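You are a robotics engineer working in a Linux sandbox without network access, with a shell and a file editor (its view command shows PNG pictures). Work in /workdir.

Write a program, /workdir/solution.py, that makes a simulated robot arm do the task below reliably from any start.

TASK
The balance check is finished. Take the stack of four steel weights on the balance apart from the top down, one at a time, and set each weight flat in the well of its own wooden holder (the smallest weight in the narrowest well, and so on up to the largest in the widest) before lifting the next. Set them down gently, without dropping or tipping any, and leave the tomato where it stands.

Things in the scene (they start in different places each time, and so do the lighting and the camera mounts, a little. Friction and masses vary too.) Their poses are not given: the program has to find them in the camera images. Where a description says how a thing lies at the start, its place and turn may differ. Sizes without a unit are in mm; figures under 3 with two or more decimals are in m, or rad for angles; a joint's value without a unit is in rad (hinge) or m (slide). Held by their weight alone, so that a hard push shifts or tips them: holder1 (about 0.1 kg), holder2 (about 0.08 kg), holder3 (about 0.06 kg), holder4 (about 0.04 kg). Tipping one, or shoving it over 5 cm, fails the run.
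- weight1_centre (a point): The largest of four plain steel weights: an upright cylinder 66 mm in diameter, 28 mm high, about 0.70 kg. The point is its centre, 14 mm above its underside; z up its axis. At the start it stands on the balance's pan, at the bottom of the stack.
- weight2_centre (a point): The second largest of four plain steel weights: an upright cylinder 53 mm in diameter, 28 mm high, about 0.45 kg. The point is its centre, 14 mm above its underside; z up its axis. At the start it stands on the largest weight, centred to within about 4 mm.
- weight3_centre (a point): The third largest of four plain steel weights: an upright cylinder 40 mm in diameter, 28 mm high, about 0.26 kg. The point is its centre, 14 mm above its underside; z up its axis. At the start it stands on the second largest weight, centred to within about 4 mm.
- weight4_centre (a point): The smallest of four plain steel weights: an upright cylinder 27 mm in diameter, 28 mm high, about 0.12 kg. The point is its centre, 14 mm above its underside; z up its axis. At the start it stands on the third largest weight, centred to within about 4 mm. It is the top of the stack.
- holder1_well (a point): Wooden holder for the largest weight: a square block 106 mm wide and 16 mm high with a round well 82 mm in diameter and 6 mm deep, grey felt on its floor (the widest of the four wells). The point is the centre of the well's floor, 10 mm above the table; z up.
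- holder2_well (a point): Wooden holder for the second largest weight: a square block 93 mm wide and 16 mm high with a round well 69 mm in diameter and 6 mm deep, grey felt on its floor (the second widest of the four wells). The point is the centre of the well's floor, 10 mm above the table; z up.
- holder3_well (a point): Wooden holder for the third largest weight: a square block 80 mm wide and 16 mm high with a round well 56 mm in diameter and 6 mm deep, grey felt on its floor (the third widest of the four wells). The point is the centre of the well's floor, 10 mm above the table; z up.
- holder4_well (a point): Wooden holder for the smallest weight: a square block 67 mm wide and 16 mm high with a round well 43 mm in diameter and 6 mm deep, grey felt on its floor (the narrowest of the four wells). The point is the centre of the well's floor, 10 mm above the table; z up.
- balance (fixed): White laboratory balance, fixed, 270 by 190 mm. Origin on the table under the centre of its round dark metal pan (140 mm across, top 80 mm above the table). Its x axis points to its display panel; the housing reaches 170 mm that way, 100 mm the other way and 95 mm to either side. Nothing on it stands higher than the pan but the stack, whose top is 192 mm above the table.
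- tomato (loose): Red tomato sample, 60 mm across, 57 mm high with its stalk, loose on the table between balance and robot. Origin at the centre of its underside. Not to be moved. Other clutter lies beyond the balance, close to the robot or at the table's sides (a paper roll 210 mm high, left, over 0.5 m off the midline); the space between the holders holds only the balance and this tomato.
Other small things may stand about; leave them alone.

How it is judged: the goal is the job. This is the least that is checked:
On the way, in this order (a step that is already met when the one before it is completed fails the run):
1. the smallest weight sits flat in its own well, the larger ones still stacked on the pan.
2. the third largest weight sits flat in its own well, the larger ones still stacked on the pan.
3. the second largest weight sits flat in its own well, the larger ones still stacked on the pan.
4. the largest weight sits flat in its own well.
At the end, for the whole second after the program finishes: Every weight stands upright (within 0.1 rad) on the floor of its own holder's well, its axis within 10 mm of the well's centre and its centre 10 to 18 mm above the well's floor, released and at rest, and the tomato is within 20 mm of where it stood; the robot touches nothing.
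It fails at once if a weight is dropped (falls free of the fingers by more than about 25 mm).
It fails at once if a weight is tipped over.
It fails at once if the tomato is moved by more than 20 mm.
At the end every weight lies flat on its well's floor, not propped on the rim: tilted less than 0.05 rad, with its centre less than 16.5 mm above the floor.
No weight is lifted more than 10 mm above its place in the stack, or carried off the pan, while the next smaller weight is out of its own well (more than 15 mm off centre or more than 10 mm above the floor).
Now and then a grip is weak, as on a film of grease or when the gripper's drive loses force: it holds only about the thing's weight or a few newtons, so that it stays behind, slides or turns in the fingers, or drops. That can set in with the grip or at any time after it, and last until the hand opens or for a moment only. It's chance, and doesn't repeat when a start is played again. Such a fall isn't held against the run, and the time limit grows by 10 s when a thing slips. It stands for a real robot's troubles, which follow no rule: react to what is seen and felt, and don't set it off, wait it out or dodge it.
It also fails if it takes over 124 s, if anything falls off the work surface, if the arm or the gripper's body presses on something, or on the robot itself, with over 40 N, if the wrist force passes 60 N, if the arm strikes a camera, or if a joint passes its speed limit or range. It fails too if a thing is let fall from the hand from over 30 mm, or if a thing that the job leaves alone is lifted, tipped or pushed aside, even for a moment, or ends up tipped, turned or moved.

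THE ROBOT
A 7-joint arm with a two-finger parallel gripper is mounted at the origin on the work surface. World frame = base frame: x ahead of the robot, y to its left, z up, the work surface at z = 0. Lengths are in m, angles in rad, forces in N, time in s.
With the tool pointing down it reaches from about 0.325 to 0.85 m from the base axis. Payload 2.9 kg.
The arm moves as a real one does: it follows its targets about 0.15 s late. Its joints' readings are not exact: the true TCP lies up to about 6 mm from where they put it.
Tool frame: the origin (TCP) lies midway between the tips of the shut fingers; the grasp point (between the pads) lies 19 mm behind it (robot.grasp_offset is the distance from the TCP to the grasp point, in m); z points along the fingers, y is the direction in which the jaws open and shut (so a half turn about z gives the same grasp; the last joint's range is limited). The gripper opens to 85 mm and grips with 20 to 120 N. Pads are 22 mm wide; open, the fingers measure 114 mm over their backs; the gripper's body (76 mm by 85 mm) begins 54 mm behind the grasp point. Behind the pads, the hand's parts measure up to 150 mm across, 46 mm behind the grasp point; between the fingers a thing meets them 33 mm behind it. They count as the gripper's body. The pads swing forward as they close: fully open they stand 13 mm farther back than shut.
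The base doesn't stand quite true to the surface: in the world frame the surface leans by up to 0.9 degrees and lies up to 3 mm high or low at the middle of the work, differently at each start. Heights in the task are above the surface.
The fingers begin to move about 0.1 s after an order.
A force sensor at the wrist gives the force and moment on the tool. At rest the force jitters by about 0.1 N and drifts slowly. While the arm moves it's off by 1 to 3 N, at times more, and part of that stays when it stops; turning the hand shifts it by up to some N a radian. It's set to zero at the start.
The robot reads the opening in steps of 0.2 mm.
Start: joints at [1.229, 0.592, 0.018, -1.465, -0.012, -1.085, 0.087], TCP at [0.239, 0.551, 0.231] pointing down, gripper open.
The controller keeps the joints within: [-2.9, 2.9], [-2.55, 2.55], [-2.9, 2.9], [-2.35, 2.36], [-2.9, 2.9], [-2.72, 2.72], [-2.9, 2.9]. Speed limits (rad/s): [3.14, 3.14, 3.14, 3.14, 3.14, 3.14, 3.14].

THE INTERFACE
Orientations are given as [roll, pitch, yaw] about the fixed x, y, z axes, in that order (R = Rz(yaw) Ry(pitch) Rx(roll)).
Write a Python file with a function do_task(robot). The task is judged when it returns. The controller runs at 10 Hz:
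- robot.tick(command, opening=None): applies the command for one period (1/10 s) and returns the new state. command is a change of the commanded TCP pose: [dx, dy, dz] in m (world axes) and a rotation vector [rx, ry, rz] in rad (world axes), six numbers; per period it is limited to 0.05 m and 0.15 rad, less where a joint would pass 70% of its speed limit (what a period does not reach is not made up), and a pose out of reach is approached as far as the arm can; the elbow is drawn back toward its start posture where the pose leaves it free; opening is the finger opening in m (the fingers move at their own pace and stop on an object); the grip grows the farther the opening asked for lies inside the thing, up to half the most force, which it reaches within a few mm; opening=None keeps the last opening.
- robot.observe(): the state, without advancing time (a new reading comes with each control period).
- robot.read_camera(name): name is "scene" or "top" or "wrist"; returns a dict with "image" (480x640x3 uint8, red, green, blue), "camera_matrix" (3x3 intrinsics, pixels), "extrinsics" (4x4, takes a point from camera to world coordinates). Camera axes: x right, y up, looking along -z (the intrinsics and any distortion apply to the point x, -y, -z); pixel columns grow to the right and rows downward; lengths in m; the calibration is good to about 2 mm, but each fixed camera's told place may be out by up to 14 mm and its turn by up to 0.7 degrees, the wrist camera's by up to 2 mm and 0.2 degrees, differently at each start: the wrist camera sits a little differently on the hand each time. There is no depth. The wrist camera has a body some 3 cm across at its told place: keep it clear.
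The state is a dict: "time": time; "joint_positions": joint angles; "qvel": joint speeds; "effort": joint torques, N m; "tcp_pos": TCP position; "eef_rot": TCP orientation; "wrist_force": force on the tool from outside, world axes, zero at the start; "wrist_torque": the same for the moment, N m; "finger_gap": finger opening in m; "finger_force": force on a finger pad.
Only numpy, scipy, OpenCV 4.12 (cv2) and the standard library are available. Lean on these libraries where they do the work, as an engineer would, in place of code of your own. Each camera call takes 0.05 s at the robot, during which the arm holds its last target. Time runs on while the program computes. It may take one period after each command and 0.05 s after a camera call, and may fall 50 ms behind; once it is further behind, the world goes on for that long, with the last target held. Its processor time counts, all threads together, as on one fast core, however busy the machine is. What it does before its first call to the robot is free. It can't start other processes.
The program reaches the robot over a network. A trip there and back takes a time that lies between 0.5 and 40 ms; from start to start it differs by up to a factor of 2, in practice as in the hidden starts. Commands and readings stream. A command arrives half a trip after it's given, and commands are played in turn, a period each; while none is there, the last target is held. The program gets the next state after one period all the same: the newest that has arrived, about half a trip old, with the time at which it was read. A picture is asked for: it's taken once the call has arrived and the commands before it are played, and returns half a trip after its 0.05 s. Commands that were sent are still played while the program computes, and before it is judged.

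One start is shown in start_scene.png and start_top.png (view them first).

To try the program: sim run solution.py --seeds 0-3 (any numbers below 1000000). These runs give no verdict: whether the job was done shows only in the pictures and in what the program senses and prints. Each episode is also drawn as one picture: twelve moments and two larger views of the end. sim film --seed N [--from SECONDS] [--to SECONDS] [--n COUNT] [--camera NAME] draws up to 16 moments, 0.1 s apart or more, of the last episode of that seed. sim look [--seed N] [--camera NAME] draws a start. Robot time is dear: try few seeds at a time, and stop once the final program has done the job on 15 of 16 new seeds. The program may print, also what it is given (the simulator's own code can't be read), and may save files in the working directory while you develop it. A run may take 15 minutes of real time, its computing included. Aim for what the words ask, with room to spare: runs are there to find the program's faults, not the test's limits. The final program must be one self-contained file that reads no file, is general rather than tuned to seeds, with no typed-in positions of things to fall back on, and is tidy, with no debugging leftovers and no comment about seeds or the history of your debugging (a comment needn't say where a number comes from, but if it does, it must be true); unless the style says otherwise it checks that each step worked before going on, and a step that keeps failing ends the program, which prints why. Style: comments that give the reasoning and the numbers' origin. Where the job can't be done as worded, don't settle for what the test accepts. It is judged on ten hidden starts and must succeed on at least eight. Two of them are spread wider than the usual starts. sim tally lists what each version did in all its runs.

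View /workdir/start_scene.png

View /workdir/start_top.png

```bash
cd /workdir; ls -la; sim --help; sim run --help; sim look --help; sim film --help; nproc; python3 -c "import cv2,scipy,sys;print(cv2.__version__,scipy.__version__,sys.version)"
```

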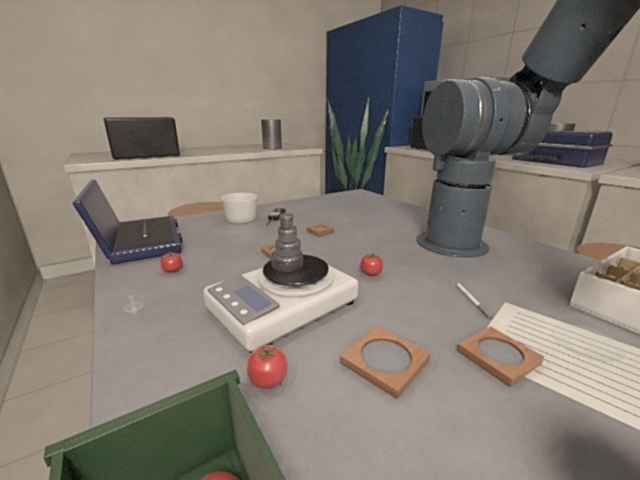

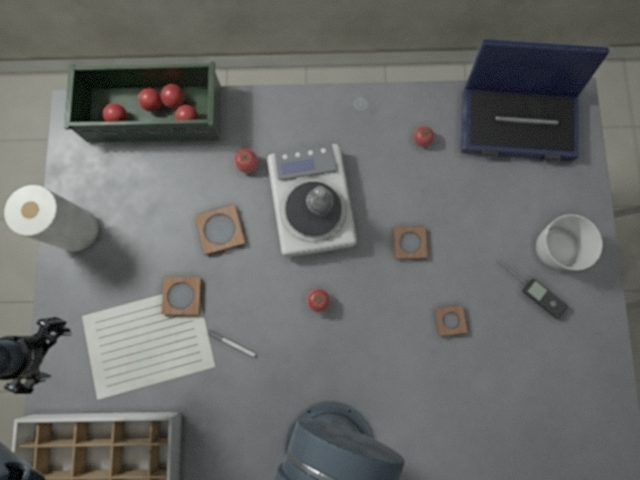

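```text
total 772
drwxr-xr-x  3 agent agent   4096 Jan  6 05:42 .
drwxr-xr-x 23 root  root    4096 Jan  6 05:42 ..
drwxr-xr-x  2 agent agent   4096 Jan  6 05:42 pics
-rw-r--r--  1 agent agent 413595 Jan  1  1970 start_scene.png
-rw-r--r--  1 agent agent 364288 Jan  1  1970 start_top.png
usage: sim [-h] {run,look,film,tally} ...

positional arguments:
  {run,look,film,tally}

options:
  -h, --help            show this help message and exit
usage: sim run [-h] [--seeds SEEDS] [--film] program

positional arguments:
  program

options:
  -h, --help     show this help message and exit
  --seeds SEEDS
  --film
usage: sim look [-h] [--seed SEED] [--camera CAMERA]

options:
  -h, --help       show this help message and exit
  --seed SEED
  --camera CAMERA
usage: sim film [-h] [--seed SEED] [--from START] [--to STOP] [--n N]
                [--camera CAMERA]

options:
  -h, --help       show this help message and exit
  --seed SEED
  --from START
  --to STOP
  --n N
  --camera CAMERA
4
4.12.0 1.16.1 3.13.15 (main, Aug  5 2026, 12:25:43) [GCC 15.3.0]
```

```bash
cd /workdir; for s in 1 2 3 4 5 6; do sim look --seed $s --camera top; done; sim look --seed 1 --camera wrist; ls pics; sim tally
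```

```text
picture: /workdir/pics/look_1.png
picture: /workdir/pics/look_2.png
picture: /workdir/pics/look_3.png
picture: /workdir/pics/look_4.png
picture: /workdir/pics/look_5.png
picture: /workdir/pics/look_6.png
picture: /workdir/pics/look_7.png
look_1.png
look_2.png
look_3.png
look_4.png
look_5.png
look_6.png
look_7.png
no runs yet
```

```bash
cd /workdir; python3 -c "
import cv2,numpy as np
im=[cv2.imread(f'pics/look_{i}.png') for i in range(1,7)]
print(im[0].shape)
cv2.imwrite('m.png',np.vstack([np.hstack(im[:3]),np.hstack(im[3:])]))"
```

View /workdir/m.png

View /workdir/pics/look_7.png

```text
(480, 640, 3)
```

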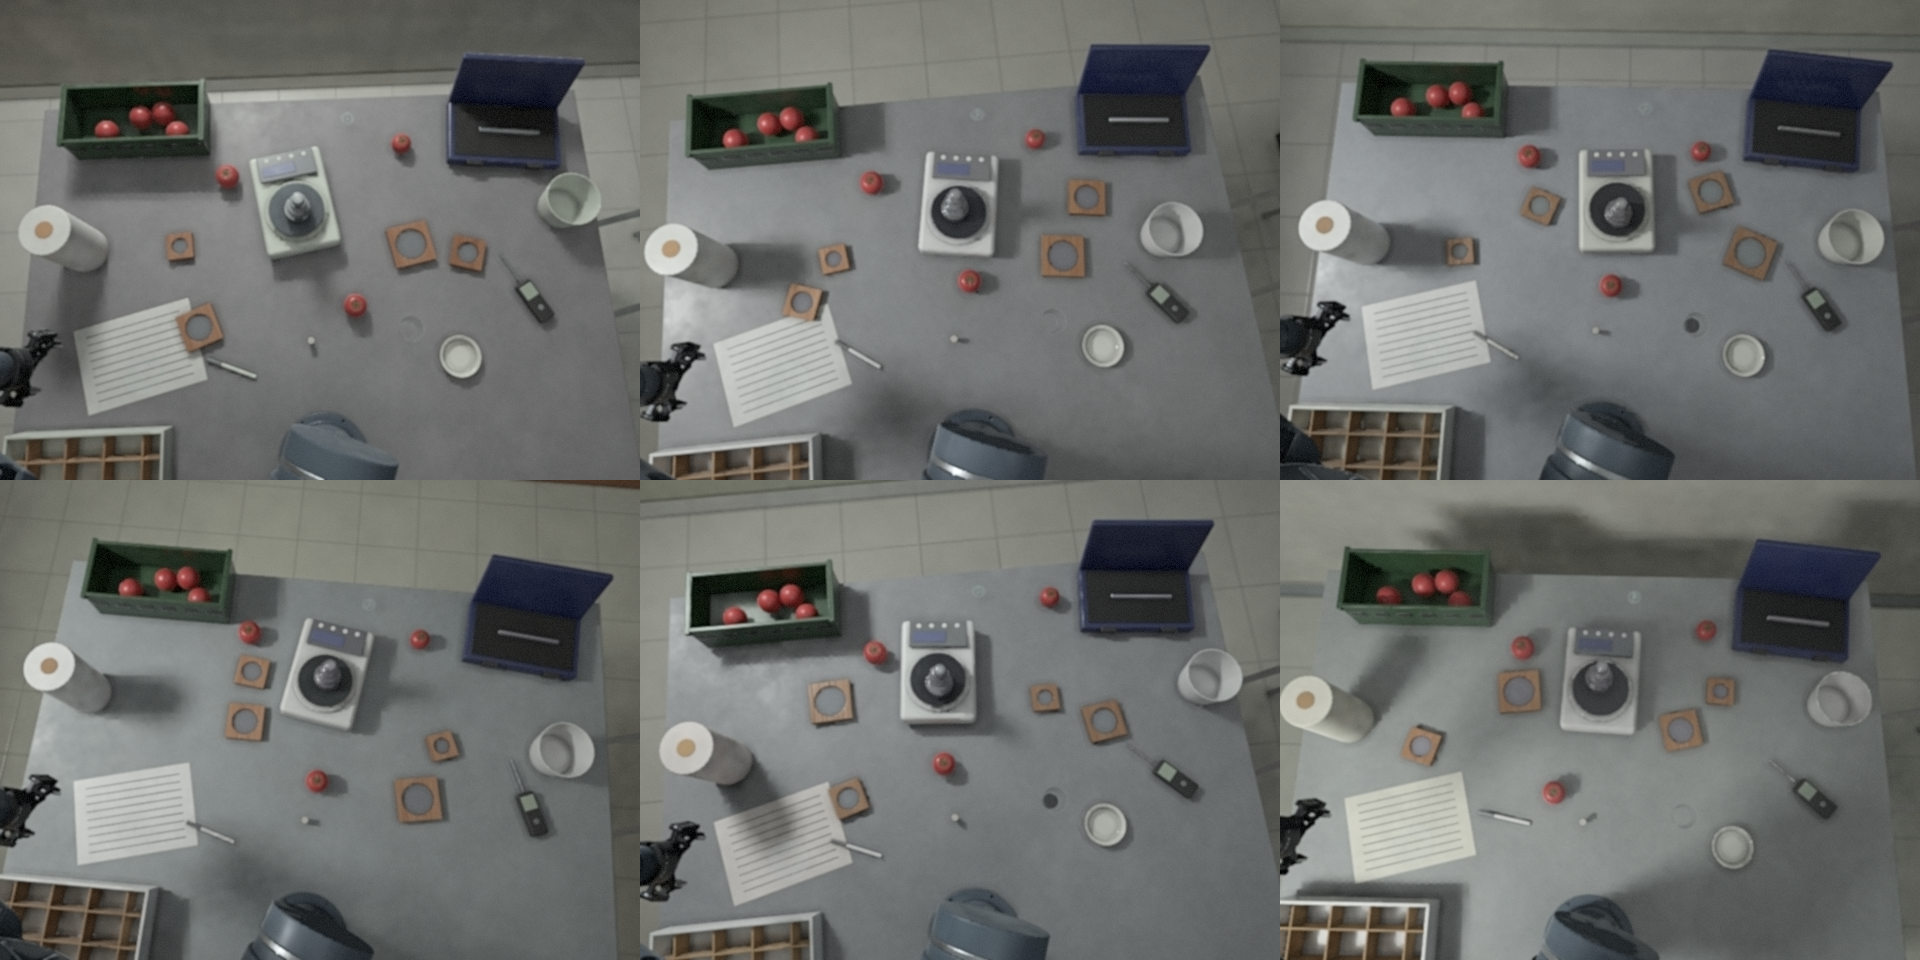

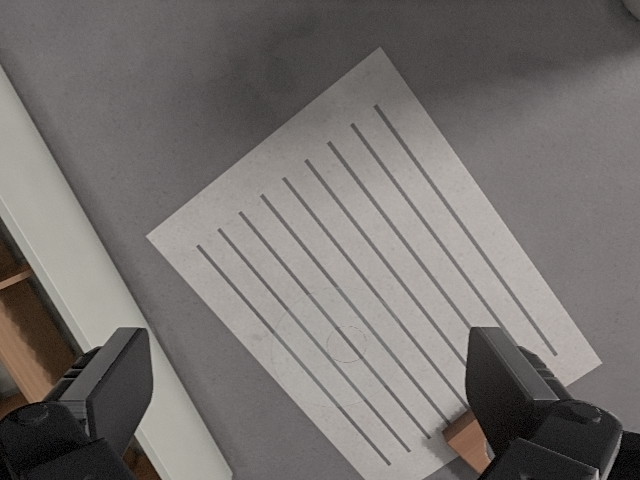

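```bash
cd /workdir; mkdir -p d; cat > p0.py <<'E'
import numpy as np, pickle, time
def do_task(robot):
    np.set_printoptions(precision=4,suppress=True)
    s=robot.observe(); print(s, robot.grasp_offset, [a for a in dir(robot) if a[0]!='_'])
    D={'s':s}
    for n in ('top','scene','wrist'):
        c=robot.read_camera(n); D[n]=c
        print(n,{k:v for k,v in c.items() if k!='image'})
    pickle.dump(D,open('d/start_%d.pkl'%(int(D['top']['image'].sum())%100000),'wb'))
E
sim run p0.py --seeds 0-1; ls d
```

```text
seed 0: ran (1.49 s)
  peaks (forces smoothed over 0.04 s; joint_speed as a share of its limit): {'wrist_N': 0.16, 'joint_speed': 0.0}
  printed:
    {'time': 0.0, 'joint_positions': array([ 1.2286,  0.592 ,  0.02  , -1.4712, -0.0105, -1.0849,  0.0872]), 'qvel': array([-0.0076, -0.0021, -0.0057,  0.    , -0.0002,  0.0035,  0.0003]), 'effort': array([  -0.3966, -127.2087,   -7.2015,   22.4619,   -1.7937,   -0.1334,
              0.0533]), 'tcp_pos': array([0.2362, 0.548 , 0.2289]), 'eef_rot': array([-3.1403,  0.0065,  1.163 ]), 'wrist_force': array([0., 0., 0.]), 'wrist_torque': array([-0.0018, -0.0012, -0.0028]), 'finger_force': 0.0, 'finger_gap': 0.0854} 0.0187 ['MotionError', 'grasp_offset', 'observe', 'read_camera', 'tick']
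    top {'camera_matrix': array([[493.7435,   0.    , 316.93  ],
           [  0.    , 493.7435, 242.8164],
           [  0.    ,   0.    ,   1.    ]]), 'extrinsics': array([[-0.0299,  0.9748, -0.221 ,  0.2499],
           [-0.9995, -0.0317, -0.0043, -0.0164],
           [-0.0112,  0.2207,  0.9753,  1.2439],
           [ 0.    ,  0.    ,  0.    ,  1.    ]])}
    scene {'camera_matrix': array([[320.6549,   0.    , 318.6094],
           [  0.    , 320.6549, 238.7408],
           [  0.    ,   0.    ,   1.    ]]), 'extrinsics': array([[-0.8528, -0.1983,  0.4832,  0.8369],
           [ 0.5219, -0.3572,  0.7746,  0.5703],
           [ 0.019 ,  0.9127,  0.4081,  0.4201],
           [ 0.    ,  0.    ,  0.    ,  1.    ]])}
    wrist {'camera_matrix': array([[527.2673,   0.    , 309.9747],
           [  0.    , 527.2673, 240.5199],
           [  0.    ,   0.    ,   1.    ]]), 'extrinsics': array([[ 0.9181,  0.3801,  0.1121,  0.2627],
           [-0.3962,  0.8822,  0.2545,  0.6119],
           [-0.0022, -0.278 ,  0.9606,  0.3702],
           [ 0.    ,  0.    ,  0.    ,  1.    ]])}
seed 1: ran (1.47 s)
  peaks (forces smoothed over 0.04 s; joint_speed as a share of its limit): {'wrist_N': 0.15, 'joint_speed': 0.0}
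  printed:
    {'time': 0.0, 'joint_positions': array([ 1.2288,  0.592 ,  0.02  , -1.4651, -0.0105, -1.0849,  0.0872]), 'qvel': array([-0.0068, -0.0007, -0.001 ,  0.0034,  0.0003,  0.0017,  0.0012]), 'effort': array([  -1.6229, -126.2138,   -7.3829,   39.9523,   -1.7849,    0.0373,
              0.0524]), 'tcp_pos': array([0.2371, 0.5511, 0.2309]), 'eef_rot': array([-3.1397,  0.0005,  1.1631]), 'wrist_force': array([0., 0., 0.]), 'wrist_torque': array([ 0.0027, -0.0062,  0.0018]), 'finger_force': 0.0, 'finger_gap': 0.0854} 0.0187 ['MotionError', 'grasp_offset', 'observe', 'read_camera', 'tick']
    top {'camera_matrix': array([[493.7435,   0.    , 316.93  ],
           [  0.    , 493.7435, 242.8164],
           [  0.    ,   0.    ,   1.    ]]), 'extrinsics': array([[-0.0385,  0.9753, -0.2174,  0.2378],
           [-0.9992, -0.0406, -0.0051,  0.0086],
           [-0.0138,  0.217 ,  0.9761,  1.2591],
           [ 0.    ,  0.    ,  0.    ,  1.    ]])}
    scene {'camera_matrix': array([[320.6549,   0.    , 318.6094],
           [  0.    , 320.6549, 238.7408],
           [  0.    ,   0.    ,   1.    ]]), 'extrinsics': array([[-0.8394, -0.1865,  0.5106,  0.8476],
           [ 0.5433, -0.3184,  0.7768,  0.5551],
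           [ 0.0177,  0.9294,  0.3686,  0.3617],
           [ 0.    ,  0.    ,  0.    ,  1.    ]])}
    wrist {'camera_matrix': array([[527.2673,   0.    , 309.9747],
           [  0.    , 527.2673, 240.5199],
           [  0.    ,   0.    ,   1.    ]]), 'extrinsics': array([[ 0.9182,  0.3805,  0.1102,  0.2634],
           [-0.3961,  0.8838,  0.2488,  0.6142],
           [-0.0027, -0.2721,  0.9623,  0.3727],
           [ 0.    ,  0.    ,  0.    ,  1.    ]])}
2 run
start_57894.pkl
start_76589.pkl
```

```bash
cd /workdir; cat > c0.py <<'E'
import numpy as np, cv2, pickle, glob
def project(cam,P):
    T=cam['extrinsics'];K=cam['camera_matrix']
    q=(np.asarray(P)-T[:3,3])@T[:3,:3]*[1,-1,-1]
    return q[...,:2]/q[...,2:]*[K[0,0],K[1,1]]+K[:2,2]
def plan(cam,z,x0,x1,y0,y1,res):
    X,Y=np.meshgrid(np.arange(x0,x1,res),np.arange(y0,y1,res),indexing='ij')
    uv=project(cam,np.stack([X,Y,np.full_like(X,z)],-1)).astype(np.float32)
    return cv2.remap(cam['image'],uv[...,0],uv[...,1],cv2.INTER_LINEAR)
def coarse(cam):
    res=.002
    im=plan(cam,.016,.1,.9,-.6,.6,res)
    hsv=cv2.cvtColor(im,cv2.COLOR_RGB2HSV)
    m=cv2.inRange(hsv,(5,60,40),(22,200,255))
    cs,h=cv2.findContours(m,cv2.RETR_EXTERNAL,cv2.CHAIN_APPROX_NONE)
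    H=[]
    for c in cs:
        (cy,cx),(w,hh),a=cv2.minAreaRect(c)
        if 25<min(w,hh) and max(w,hh)<60 and min(w,hh)/max(w,hh)>.85: H.append(((w+hh)/2*res,.1+cx*res,-.6+cy*res))
    g=cv2.cvtColor(plan(cam,.08,.1,.9,-.6,.6,res),cv2.COLOR_RGB2GRAY).astype(np.float32)
    r=np.hypot(*np.mgrid[-45:46,-45:46])*res
    a=((r>.045)&(r<.066))*1.;b=((r>.074)&(r<.088))*1.
    s=cv2.filter2D(g,-1,b/b.sum()-a/a.sum())
    i,j=np.unravel_index(s.argmax(),s.shape)
    return sorted(H),(.1+i*res,-.6+j*res,s.max())
E
cat c0.py > p1.py; cat >> p1.py <<'E'
from scipy.spatial.transform import Rotation as Rot
def do_task(robot):
    np.set_printoptions(precision=4,suppress=True)
    s=robot.observe(); top=robot.read_camera('top'); H,pan=coarse(top); print(H,pan)
    D={'top':top,'scene':robot.read_camera('scene'),'w':[],'log':[],'H':H,'pan':pan}
    cur=[s['tcp_pos'].copy(),Rot.from_euler('xyz',s['eef_rot'])]
    def move(p,yaw,op=None,tag=''):
        p=np.array(p);R=Rot.from_euler('xyz',[np.pi,0,yaw]);d=np.r_[p-cur[0],(R*cur[1].inv()).as_rotvec()]
        n=int(max(np.linalg.norm(d[:3])/.025,np.linalg.norm(d[3:])/.07))+4
        u=np.linspace(0,1,n+1);u=(1-np.cos(np.pi*u))/2
        for k in np.diff(u):
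            cur[0]=cur[0]+d[:3]*k;D['log'].append((cur[0],robot.tick(d*k,op)))
        cur[1]=R
        for k in range(6): s=robot.tick(np.zeros(6));D['log'].append((cur[0],s))
        print(tag,s['time'],s['tcp_pos']-p,s['eef_rot'],s['wrist_force'])
        if tag: D['w'].append((tag,s,robot.read_camera('wrist')))
    move(cur[0]+[0,0,.07],1.16)
    move([pan[0],pan[1],.30],0,tag='s30')
    move([pan[0]-.03,pan[1],.25],0,tag='s25')
    move([pan[0],pan[1],.22],0,tag='s22')
    move([pan[0],pan[1],.25],0)
    for k,(w,x,y) in enumerate(H):
        move([x,y,.25],0)
        move([x,y,.14],0,tag=f'h{k}a')
        move([x,y,.08],0,tag=f'h{k}b')
        move([x,y,.25],0)
    pickle.dump(D,open('d/v_%d.pkl'%(int(top['image'].sum())%100000),'wb'))
E
python3 -c "
from c0 import *
for f in glob.glob('d/start*'): print(coarse(pickle.load(open(f,'rb'))['top']))"; sim run p1.py --seeds 0-1
```

```text
([(0.07167502975463867, 0.5276990966796875, 0.4089168090820313), (0.08315576171875, 0.5232799987792969, -0.2449600219726562), (0.09608362579345703, 0.3943931274414063, -0.2427172241210937), (0.11074177169799805, 0.3918611755371094, 0.30279534912109374)], (np.float64(0.618), np.float64(-0.02200000000000002), np.float32(82.954956)))
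([(0.057, 0.86, 0.5690000000000001), (0.07098002243041993, 0.5187705078125, 0.3695246582031251), (0.0855925178527832, 0.4719341125488281, -0.36903727722167967), (0.0965589599609375, 0.31024658203125, 0.316342529296875), (0.10882503128051758, 0.5005517578125, -0.2256206359863281)], (np.float64(0.58), np.float64(0.062000000000000055), np.float32(55.85208)))
seed 0: ran (38.15 s)
  peaks (forces smoothed over 0.04 s; joint_speed as a share of its limit): {'wrist_N': 1.85, 'joint_speed': 0.29}
  printed:
    [(0.07167502975463867, 0.5276990966796875, 0.4089168090820313), (0.08315576171875, 0.5232799987792969, -0.2449600219726562), (0.09608362579345703, 0.3943931274414063, -0.2427172241210937), (0.11074177169799805, 0.3918611755371094, 0.30279534912109374)] (np.float64(0.618), np.float64(-0.02200000000000002), np.float32(82.954956))
     1.3167 [0.0023 0.0025 0.003 ] [ 3.1405 -0.0075  1.1589] [-0.0564 -0.0233 -0.3225]
    s30 5.0167 [0.0043 0.0029 0.0009] [ 3.1398 -0.0055 -0.0002] [ 0.8387 -1.1023 -0.0219]
    s25 6.2833 [0.002  0.0058 0.0024] [-3.1403 -0.0065  0.0015] [ 0.2139 -0.7216 -0.203 ]
    s22 7.4417 [ 0.0029  0.0027 -0.0003] [ 3.1399 -0.0035 -0.0008] [ 0.6543 -0.594  -0.3122]
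     8.6083 [0.0031 0.0026 0.002 ] [ 3.1402 -0.007  -0.001 ] [ 0.7455 -1.0925 -0.1652]
     11.3083 [0.0025 0.0023 0.0027] [ 3.1405 -0.007  -0.0015] [ 0.6228 -0.9297 -0.3366]
    h0a 12.7083 [0.0028 0.0022 0.0022] [ 3.1385 -0.0073 -0.0002] [ 0.9204 -0.7732  0.0719]
    h0b 13.975 [0.0016 0.003  0.0017] [ 3.1412 -0.0047 -0.0027] [ 0.367  -0.7265  0.6232]
     15.6417 [0.0021 0.0024 0.002 ] [ 3.1401 -0.0059 -0.0016] [ 0.939  -1.0337 -0.2068]
     19.2417 [0.0028 0.0026 0.002 ] [ 3.1403 -0.0066  0.0018] [ 0.5533 -0.5398  0.0569]
    h1a 20.6417 [0.0021 0.0025 0.002 ] [ 3.1402 -0.0055 -0.0003] [ 1.0742 -1.2459 -0.0039]
    h1b 21.9083 [0.0026 0.003  0.0017] [ 3.1409 -0.0064 -0.0014] [ 1.0374 -0.9852  0.6003]
     23.5667 [0.0021 0.0028 0.002 ] [ 3.1407 -0.0062 -0.001 ] [ 1.0317 -0.6931 -0.2183]
     25.0667 [0.0022 0.0016 0.0035] [ 3.1393 -0.0084 -0.0027] [ 1.065  -0.5825  0.0212]
    h2a 26.4667 [0.0026 0.0025 0.003 ] [ 3.1398 -0.0079 -0.0009] [ 1.0298 -0.8968  0.0646]
    h2b 27.7333 [0.0022 0.0032 0.0018] [-3.1412 -0.0062 -0.0008] [ 0.7957 -0.6409  0.0145]
     29.4 [0.0015 0.0024 0.0015] [ 3.1408 -0.0051 -0.0024] [ 0.7843 -0.9121 -0.0852]
     32.5 [0.0026 0.0024 0.0026] [ 3.1392 -0.0077 -0.0005] [ 0.8025 -0.2872  0.1187]
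    h3a 33.9 [0.0024 0.0028 0.0036] [ 3.1414 -0.0078 -0.0009] [ 1.1159 -0.912   0.2415]
    h3b 35.1667 [0.0014 0.0018 0.0025] [ 3.1396 -0.0059 -0.001 ] [ 0.8044 -0.6502 -0.1738]
     36.8333 [0.0019 0.0025 0.0012] [ 3.1392 -0.0048 -0.0012] [ 0.6579 -0.6514 -0.0207]
seed 1: ran (47.83 s)
  peaks (forces smoothed over 0.04 s; joint_speed as a share of its limit): {'wrist_N': 3.13, 'joint_speed': 0.7}
  printed:
    [(0.057, 0.86, 0.5690000000000001), (0.07098002243041993, 0.5187705078125, 0.3695246582031251), (0.0855925178527832, 0.4719341125488281, -0.36903727722167967), (0.0965589599609375, 0.31024658203125, 0.316342529296875), (0.10882503128051758, 0.5005517578125, -0.2256206359863281)] (np.float64(0.58), np.float64(0.062000000000000055), np.float32(55.85208))
     1.3167 [ 0.0012 -0.0009  0.0007] [ 3.1398 -0.0008  1.1588] [0.0203 0.0004 0.0906]
    s30 4.6167 [ 0.0037  0.0002 -0.0013] [ 3.139   0.0002 -0.0004] [-0.3967  0.0443  0.1324]
    s25 5.875 [0.0009 0.0027 0.0004] [ 3.1411 -0.0002  0.003 ] [-0.895  -0.4651 -0.0765]
    s22 7.0417 [ 0.002  -0.0004 -0.0021] [ 3.1388  0.0025 -0.0009] [-0.5162  0.1981 -0.2492]
     8.2083 [ 0.0022 -0.0004 -0.    ] [ 3.1397 -0.0008 -0.0011] [-0.7838  0.127  -0.4325]
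     11.5083 [-0.1326 -0.136  -0.0533] [3.0818 0.0154 0.0929] [-0.545  -0.2772 -0.2265]
    h0a 12.9083 [-0.1339 -0.1348 -0.0537] [3.0762 0.0136 0.1019] [-0.6021  0.0672 -0.0947]
    h0b 14.175 [-0.1332 -0.134  -0.0527] [3.0835 0.0147 0.0963] [-0.4607  0.1212  0.4616]
     15.8333 [-0.1333 -0.1335 -0.0516] [3.0839 0.0134 0.0954] [-0.6313 -0.1103 -0.1066]
     18.3333 [-0.1367 -0.1458 -0.0531] [3.059  0.0199 0.1027] [-0.186  -0.1018 -0.1775]
    h1a 19.7333 [-0.134  -0.1354 -0.0528] [3.0809 0.0163 0.0975] [-0.8852 -0.2258 -0.0193]
    h1b 20.9917 [-0.133  -0.134  -0.0527] [3.0837 0.0144 0.0962] [-0.5828 -0.0499 -0.4275]
     22.65 [-0.1326 -0.1337 -0.051 ] [3.0858 0.0107 0.0961] [-1.0034 -0.4166  0.1793]
     26.55 [-0.1332 -0.1342 -0.0536] [3.0836 0.0155 0.0986] [-0.8207 -0.1833  0.0642]
    h2a 27.95 [-0.1332 -0.1343 -0.0535] [3.0835 0.0161 0.0973] [-0.6891 -0.0652 -0.1319]
    h2b 29.2167 [-0.1334 -0.1341 -0.0538] [3.084  0.0159 0.0965] [-0.6493  0.0404  0.2189]
     30.8833 [-0.1334 -0.134  -0.0534] [3.0837 0.015  0.0959] [-0.5072  0.0735  0.2612]
     34.6833 [-0.1309 -0.1423 -0.0532] [3.0838 0.0154 0.0957] [-0.6335 -0.2054  0.1294]
    h3a 36.0833 [-0.1314 -0.1428 -0.0542] [3.0798 0.0176 0.0967] [-0.5866 -0.1878  0.2175]
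    h3b 37.35 [-0.1308 -0.1416 -0.0529] [3.0848 0.0148 0.0966] [-0.4907  0.0578  0.1808]
     39.0083 [-0.13   -0.144  -0.0529] [3.0827 0.0137 0.0908] [-0.8214 -0.0303  0.3707]
     42.2083 [-0.1297 -0.1429 -0.0553] [3.0848 0.0189 0.0977] [-0.7988 -0.0963  0.0492]
    h4a 43.6083 [-0.1306 -0.1415 -0.0534] [3.0848 0.0141 0.0941] [-0.6706 -0.1788  0.3766]
    h4b 44.8667 [-0.1317 -0.1413 -0.0548] [3.0859 0.0171 0.0943] [-0.4687 -0.3292 -0.0466]
     46.525 [-0.1331 -0.143  -0.0534] [3.0824 0.0181 0.093 ] [-1.6311 -0.0853  0.6773]
seed 0 drawn, picture: /workdir/pics/film_4_0.png
seed 1 drawn, picture: /workdir/pics/film_4_1.png
2 run
```

```bash
cd /workdir; ls d; python3 -c "
from c0 import *
np.set_printoptions(precision=4,suppress=True,linewidth=150)
for f in glob.glob('d/v_*'):
    D=pickle.load(open(f,'rb'))
    im=[w[2]['image'][...,::-1] for w in D['w']]
    if len(D['H'])==4:
        A=im;print(f)
        for c,s in D['log'][:85]: print(round(s['time'],2),c,(s['tcp_pos']-c)*1e3,s['wrist_force'])
    else: B=im
cv2.imwrite('m.png',np.vstack([np.hstack(A[:3]),np.hstack(B[:3]),np.hstack([A[3],A[9],A[10]])]))"
```

View /workdir/m.png

```text
start_57894.pkl
start_76589.pkl
v_57894.pkl
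v_76589.pkl
d/v_76589.pkl
0.22 [0.2362 0.548  0.2336] [ 0.0781 -0.0442 -4.6219] [-0.0379  0.0934 -0.1447]
0.32 [0.2362 0.548  0.2464] [ -0.054    0.1645 -16.2324] [-0.1083  0.3207 -0.6236]
0.42 [0.2362 0.548  0.2639] [  0.0085  -0.3214 -25.1091] [-1.158  -0.3421 -1.2229]
0.52 [0.2362 0.548  0.2814] [  0.7081   1.3754 -25.62  ] [ 0.1482  0.5242 -0.9677]
0.62 [0.2362 0.548  0.2942] [  0.8477   2.1668 -19.8443] [-0.7343  0.3027 -0.2549]
0.72 [0.2362 0.548  0.2989] [ 0.1234  3.0122 -8.7507] [-1.3107 -0.4645  0.6072]
0.82 [0.2362 0.548  0.2989] [1.1752 3.1717 0.7502] [-0.8634 -0.2553  1.1295]
0.92 [0.2362 0.548  0.2989] [1.4917 2.8212 2.4751] [ 0.0354  0.1649 -0.1588]
1.02 [0.2362 0.548  0.2989] [1.6794 2.1976 2.4371] [ 0.1057 -0.1458 -0.3727]
1.12 [0.2362 0.548  0.2989] [2.0875 2.3233 2.7606] [-0.1344  0.3341 -0.2027]
1.22 [0.2362 0.548  0.2989] [2.2151 2.4384 2.9444] [ 0.1299  0.1535 -0.2338]
1.32 [0.2362 0.548  0.2989] [2.2757 2.5173 2.9657] [-0.0564 -0.0233 -0.3225]
1.42 [0.2372 0.5465 0.2989] [1.3271 4.02   3.0227] [-0.048   0.1985 -0.0721]
1.52 [0.2401 0.5421 0.2989] [-1.2058  8.2021  2.9758] [-0.077   0.3139 -0.1828]
1.62 [0.245  0.5349 0.2989] [-4.6085 14.8251  2.9921] [-0.4087  0.3537  0.152 ]
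1.72 [0.2517 0.5249 0.2989] [-8.2023 18.9047  2.1991] [-0.3994  2.1686 -0.3974]
1.82 [0.2602 0.5122 0.299 ] [-9.7535 19.5468  2.0074] [-0.3507  0.146  -0.9874]
1.92 [0.2704 0.4969 0.299 ] [-11.9358  23.9417   2.7204] [0.7723 0.2809 0.4857]
2.02 [0.2823 0.4792 0.299 ] [-14.3951  27.7517   3.1959] [-0.0646  0.1472  0.2558]
2.12 [0.2956 0.4593 0.2991] [-16.6701  31.2813   3.1589] [-0.8408  0.0572  1.122 ]
2.22 [0.3103 0.4374 0.2991] [-18.7379  34.4736   3.0067] [-1.3628 -0.657   0.4081]
2.32 [0.3261 0.4137 0.2992] [-20.5845  37.3911   2.9378] [-0.628   1.9628  1.9898]
2.42 [0.343  0.3885 0.2992] [-22.1973  39.9471   2.9248] [ 0.4526  0.5574 -0.1374]
2.52 [0.3608 0.362  0.2993] [-23.6681  42.1153   3.0131] [-0.9972 -0.4037 -0.5666]
2.62 [0.3793 0.3344 0.2993] [-24.9127  43.9366   3.1827] [-0.0218 -0.3165 -0.5332]
2.72 [0.3982 0.3061 0.2994] [-25.8943  45.3177   3.3236] [ 1.0306  2.202  -1.7191]
2.82 [0.4174 0.2774 0.2994] [-26.6076  46.2568   3.4054] [ 0.7476  0.4918 -0.2789]
2.92 [0.4368 0.2486 0.2995] [-27.1176  46.7639   3.9324] [ 2.3573  0.0187 -0.6294]
3.02 [0.456  0.2198 0.2995] [-28.6236  45.625    5.0552] [-0.4702 -3.0503  2.114 ]
3.12 [0.475  0.1916 0.2996] [-29.8874  44.0701   5.5131] [ 1.0777 -0.4169 -0.6654]
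3.22 [0.4934 0.164  0.2996] [-27.5826  44.4008   5.871 ] [-0.0818 -2.078   1.0351]
3.32 [0.5112 0.1375 0.2997] [-25.1283  43.7783   5.6956] [ 2.5631 -2.9097 -0.314 ]
3.42 [0.5281 0.1122 0.2997] [-24.5701  41.6704   5.464 ] [-1.1878 -0.9817  1.1061]
3.52 [0.544  0.0885 0.2998] [-23.123   39.2819   5.396 ] [ 1.8048  0.4167 -1.2452]
3.62 [0.5586 0.0666 0.2998] [-21.4924  35.0192   5.66  ] [ 0.1688 -0.7961 -1.6018]
3.72 [0.5719 0.0468 0.2999] [-19.7863  29.1389   6.2182] [ 0.1293 -1.6362  0.0859]
3.82 [0.5838 0.0291 0.2999] [-17.8553  25.2891   6.2734] [ 2.4434 -0.6987 -0.1926]
3.92 [0.594  0.0138 0.2999] [-15.7201  22.3983   5.9555] [ 1.4837 -0.8321 -1.3691]
4.02 [0.6025 0.0011 0.3   ] [-13.3888  19.3422   5.6364] [0.4159 0.1268 0.6094]
4.12 [ 0.6092 -0.0089  0.3   ] [-10.8428  16.4248   5.2648] [ 1.5514 -2.0298  0.2347]
4.22 [ 0.6141 -0.0162  0.3   ] [-8.2029 12.0733  5.3595] [ 1.1736 -2.3409  0.9163]
4.32 [ 0.617  -0.0205  0.3   ] [-4.4361  9.1715  4.6576] [ 1.2465 -0.8208  0.0827]
4.42 [ 0.618 -0.022  0.3  ] [-0.9722  6.0329  2.93  ] [ 0.5017 -0.5699 -0.0454]
4.52 [ 0.618 -0.022  0.3  ] [1.0938 3.369  2.0383] [ 0.98   -0.9775 -0.5234]
4.62 [ 0.618 -0.022  0.3  ] [2.0038 2.7979 1.8914] [ 0.5886 -1.1681  0.1042]
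4.72 [ 0.618 -0.022  0.3  ] [2.7764 3.1285 0.8003] [ 0.6356 -0.7868 -0.1893]
4.82 [ 0.618 -0.022  0.3  ] [3.7608 3.1661 0.4041] [ 0.7949 -0.7853 -0.1194]
4.92 [ 0.618 -0.022  0.3  ] [ 4.4944  3.1175 -0.3037] [ 1.077  -0.583  -0.3219]
5.02 [ 0.618 -0.022  0.3  ] [4.2526 2.9455 0.8695] [ 0.8387 -1.1023 -0.0219]
5.18 [ 0.616  -0.022   0.2967] [4.4411 2.6065 5.8858] [ 1.1371 -1.1648 -0.0146]
5.28 [ 0.6105 -0.022   0.2875] [ 6.3618  2.4799 13.4205] [ 1.3644 -1.2364  0.3663]
5.38 [ 0.603 -0.022  0.275] [10.6509  2.2926 19.2405] [ 1.3409 -0.174   0.5099]
5.48 [ 0.5955 -0.022   0.2625] [12.2378  0.8054 21.0863] [ 0.4887 -1.8095  0.3562]
5.58 [ 0.59   -0.022   0.2533] [10.5002 -0.2219 18.1006] [ 0.2666 -0.6997  0.533 ]
5.68 [ 0.588 -0.022  0.25 ] [ 5.9782 -0.6549 10.73  ] [ 1.2261 -0.2015  0.4635]
5.78 [ 0.588 -0.022  0.25 ] [ 2.4983 -0.3018  4.4082] [ 0.6855 -1.7321 -0.2337]
5.88 [ 0.588 -0.022  0.25 ] [2.0221 0.3006 2.8771] [ 0.8807 -0.7845  0.0059]
5.98 [ 0.588 -0.022  0.25 ] [2.136  0.0194 3.1876] [ 0.886  -0.9137  0.2031]
6.08 [ 0.588 -0.022  0.25 ] [1.7587 0.2011 3.3365] [ 0.8456 -0.778  -0.1458]
6.18 [ 0.588 -0.022  0.25 ] [1.7734 2.9526 2.8789] [ 0.5383 -1.0748  0.5995]
6.28 [ 0.588 -0.022  0.25 ] [2.0324 5.777  2.384 ] [ 0.2139 -0.7216 -0.203 ]
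6.44 [ 0.5909 -0.022   0.2471] [-0.5477  5.7198  5.3033] [ 0.3012 -0.6176 -0.3133]
6.54 [ 0.5984 -0.022   0.2396] [-6.9116  4.3054 12.4469] [ 0.1248 -1.1825 -0.0914]
6.64 [ 0.6076 -0.022   0.2304] [-13.2086   3.2268  19.962 ] [-0.1326 -1.2715  1.2584]
6.74 [ 0.6151 -0.022   0.2229] [-12.1822   2.9057  18.7081] [ 0.6161 -1.1127  0.6718]
6.84 [ 0.618 -0.022  0.22 ] [-6.2073  2.9063  9.8439] [ 1.9939 -1.2483  0.4885]
6.94 [ 0.618 -0.022  0.22 ] [-1.7506  2.6275  1.2423] [ 1.171  -0.6208 -0.609 ]
7.04 [ 0.618 -0.022  0.22 ] [ 0.3992  2.327  -0.0058] [ 0.8413 -0.8766 -0.218 ]
7.14 [ 0.618 -0.022  0.22 ] [1.5499 2.2194 0.5494] [ 0.9265 -0.6779  0.867 ]
7.24 [ 0.618 -0.022  0.22 ] [ 1.9168  2.6084 -0.0042] [ 1.0774 -0.4372 -0.4314]
7.34 [ 0.618 -0.022  0.22 ] [ 2.4669  2.624  -0.1214] [ 1.1954 -1.0779 -0.0919]
7.44 [ 0.618 -0.022  0.22 ] [ 2.9351  2.6586 -0.2874] [ 0.6543 -0.594  -0.3122]
7.61 [ 0.618  -0.022   0.2229] [ 4.2266  2.6318 -0.4948] [ 0.845  -0.7258 -0.2861]
7.71 [ 0.618  -0.022   0.2304] [ 4.9137  2.6576 -6.0562] [ 0.5894 -0.3818 -0.335 ]
7.81 [ 0.618  -0.022   0.2396] [  5.3419   2.7116 -11.7262] [ 2.3072 -0.356  -0.7023]
7.91 [ 0.618  -0.022   0.2471] [  0.862    2.5573 -12.4912] [-0.0188  0.4167  0.0753]
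8.01 [ 0.618 -0.022  0.25 ] [ 2.4753  2.4214 -5.0033] [ 0.6152 -1.3822  0.215 ]
8.11 [ 0.618 -0.022  0.25 ] [3.3147 2.4586 1.5196] [ 0.9868 -0.8867  0.7862]
8.21 [ 0.618 -0.022  0.25 ] [2.788  2.5549 2.7222] [ 0.4571 -0.5523  0.4533]
8.31 [ 0.618 -0.022  0.25 ] [2.453  2.6438 2.2479] [ 0.6237 -0.9064 -0.0883]
8.41 [ 0.618 -0.022  0.25 ] [2.6544 2.5705 2.3267] [ 0.6602 -1.0222  0.1896]
8.51 [ 0.618 -0.022  0.25 ] [2.8132 2.6063 2.0992] [ 0.7459 -0.5058 -0.17  ]
8.61 [ 0.618 -0.022  0.25 ] [3.0889 2.6065 2.0327] [ 0.7455 -1.0925 -0.1652]
8.71 [ 0.6175 -0.0196  0.25  ] [3.9903 0.2513 2.7186] [ 0.9191 -1.4348  0.2978]
8.81 [ 0.616  -0.0124  0.25  ] [ 5.9581 -6.1881  3.9043] [ 1.0135 -0.723  -0.3244]
```

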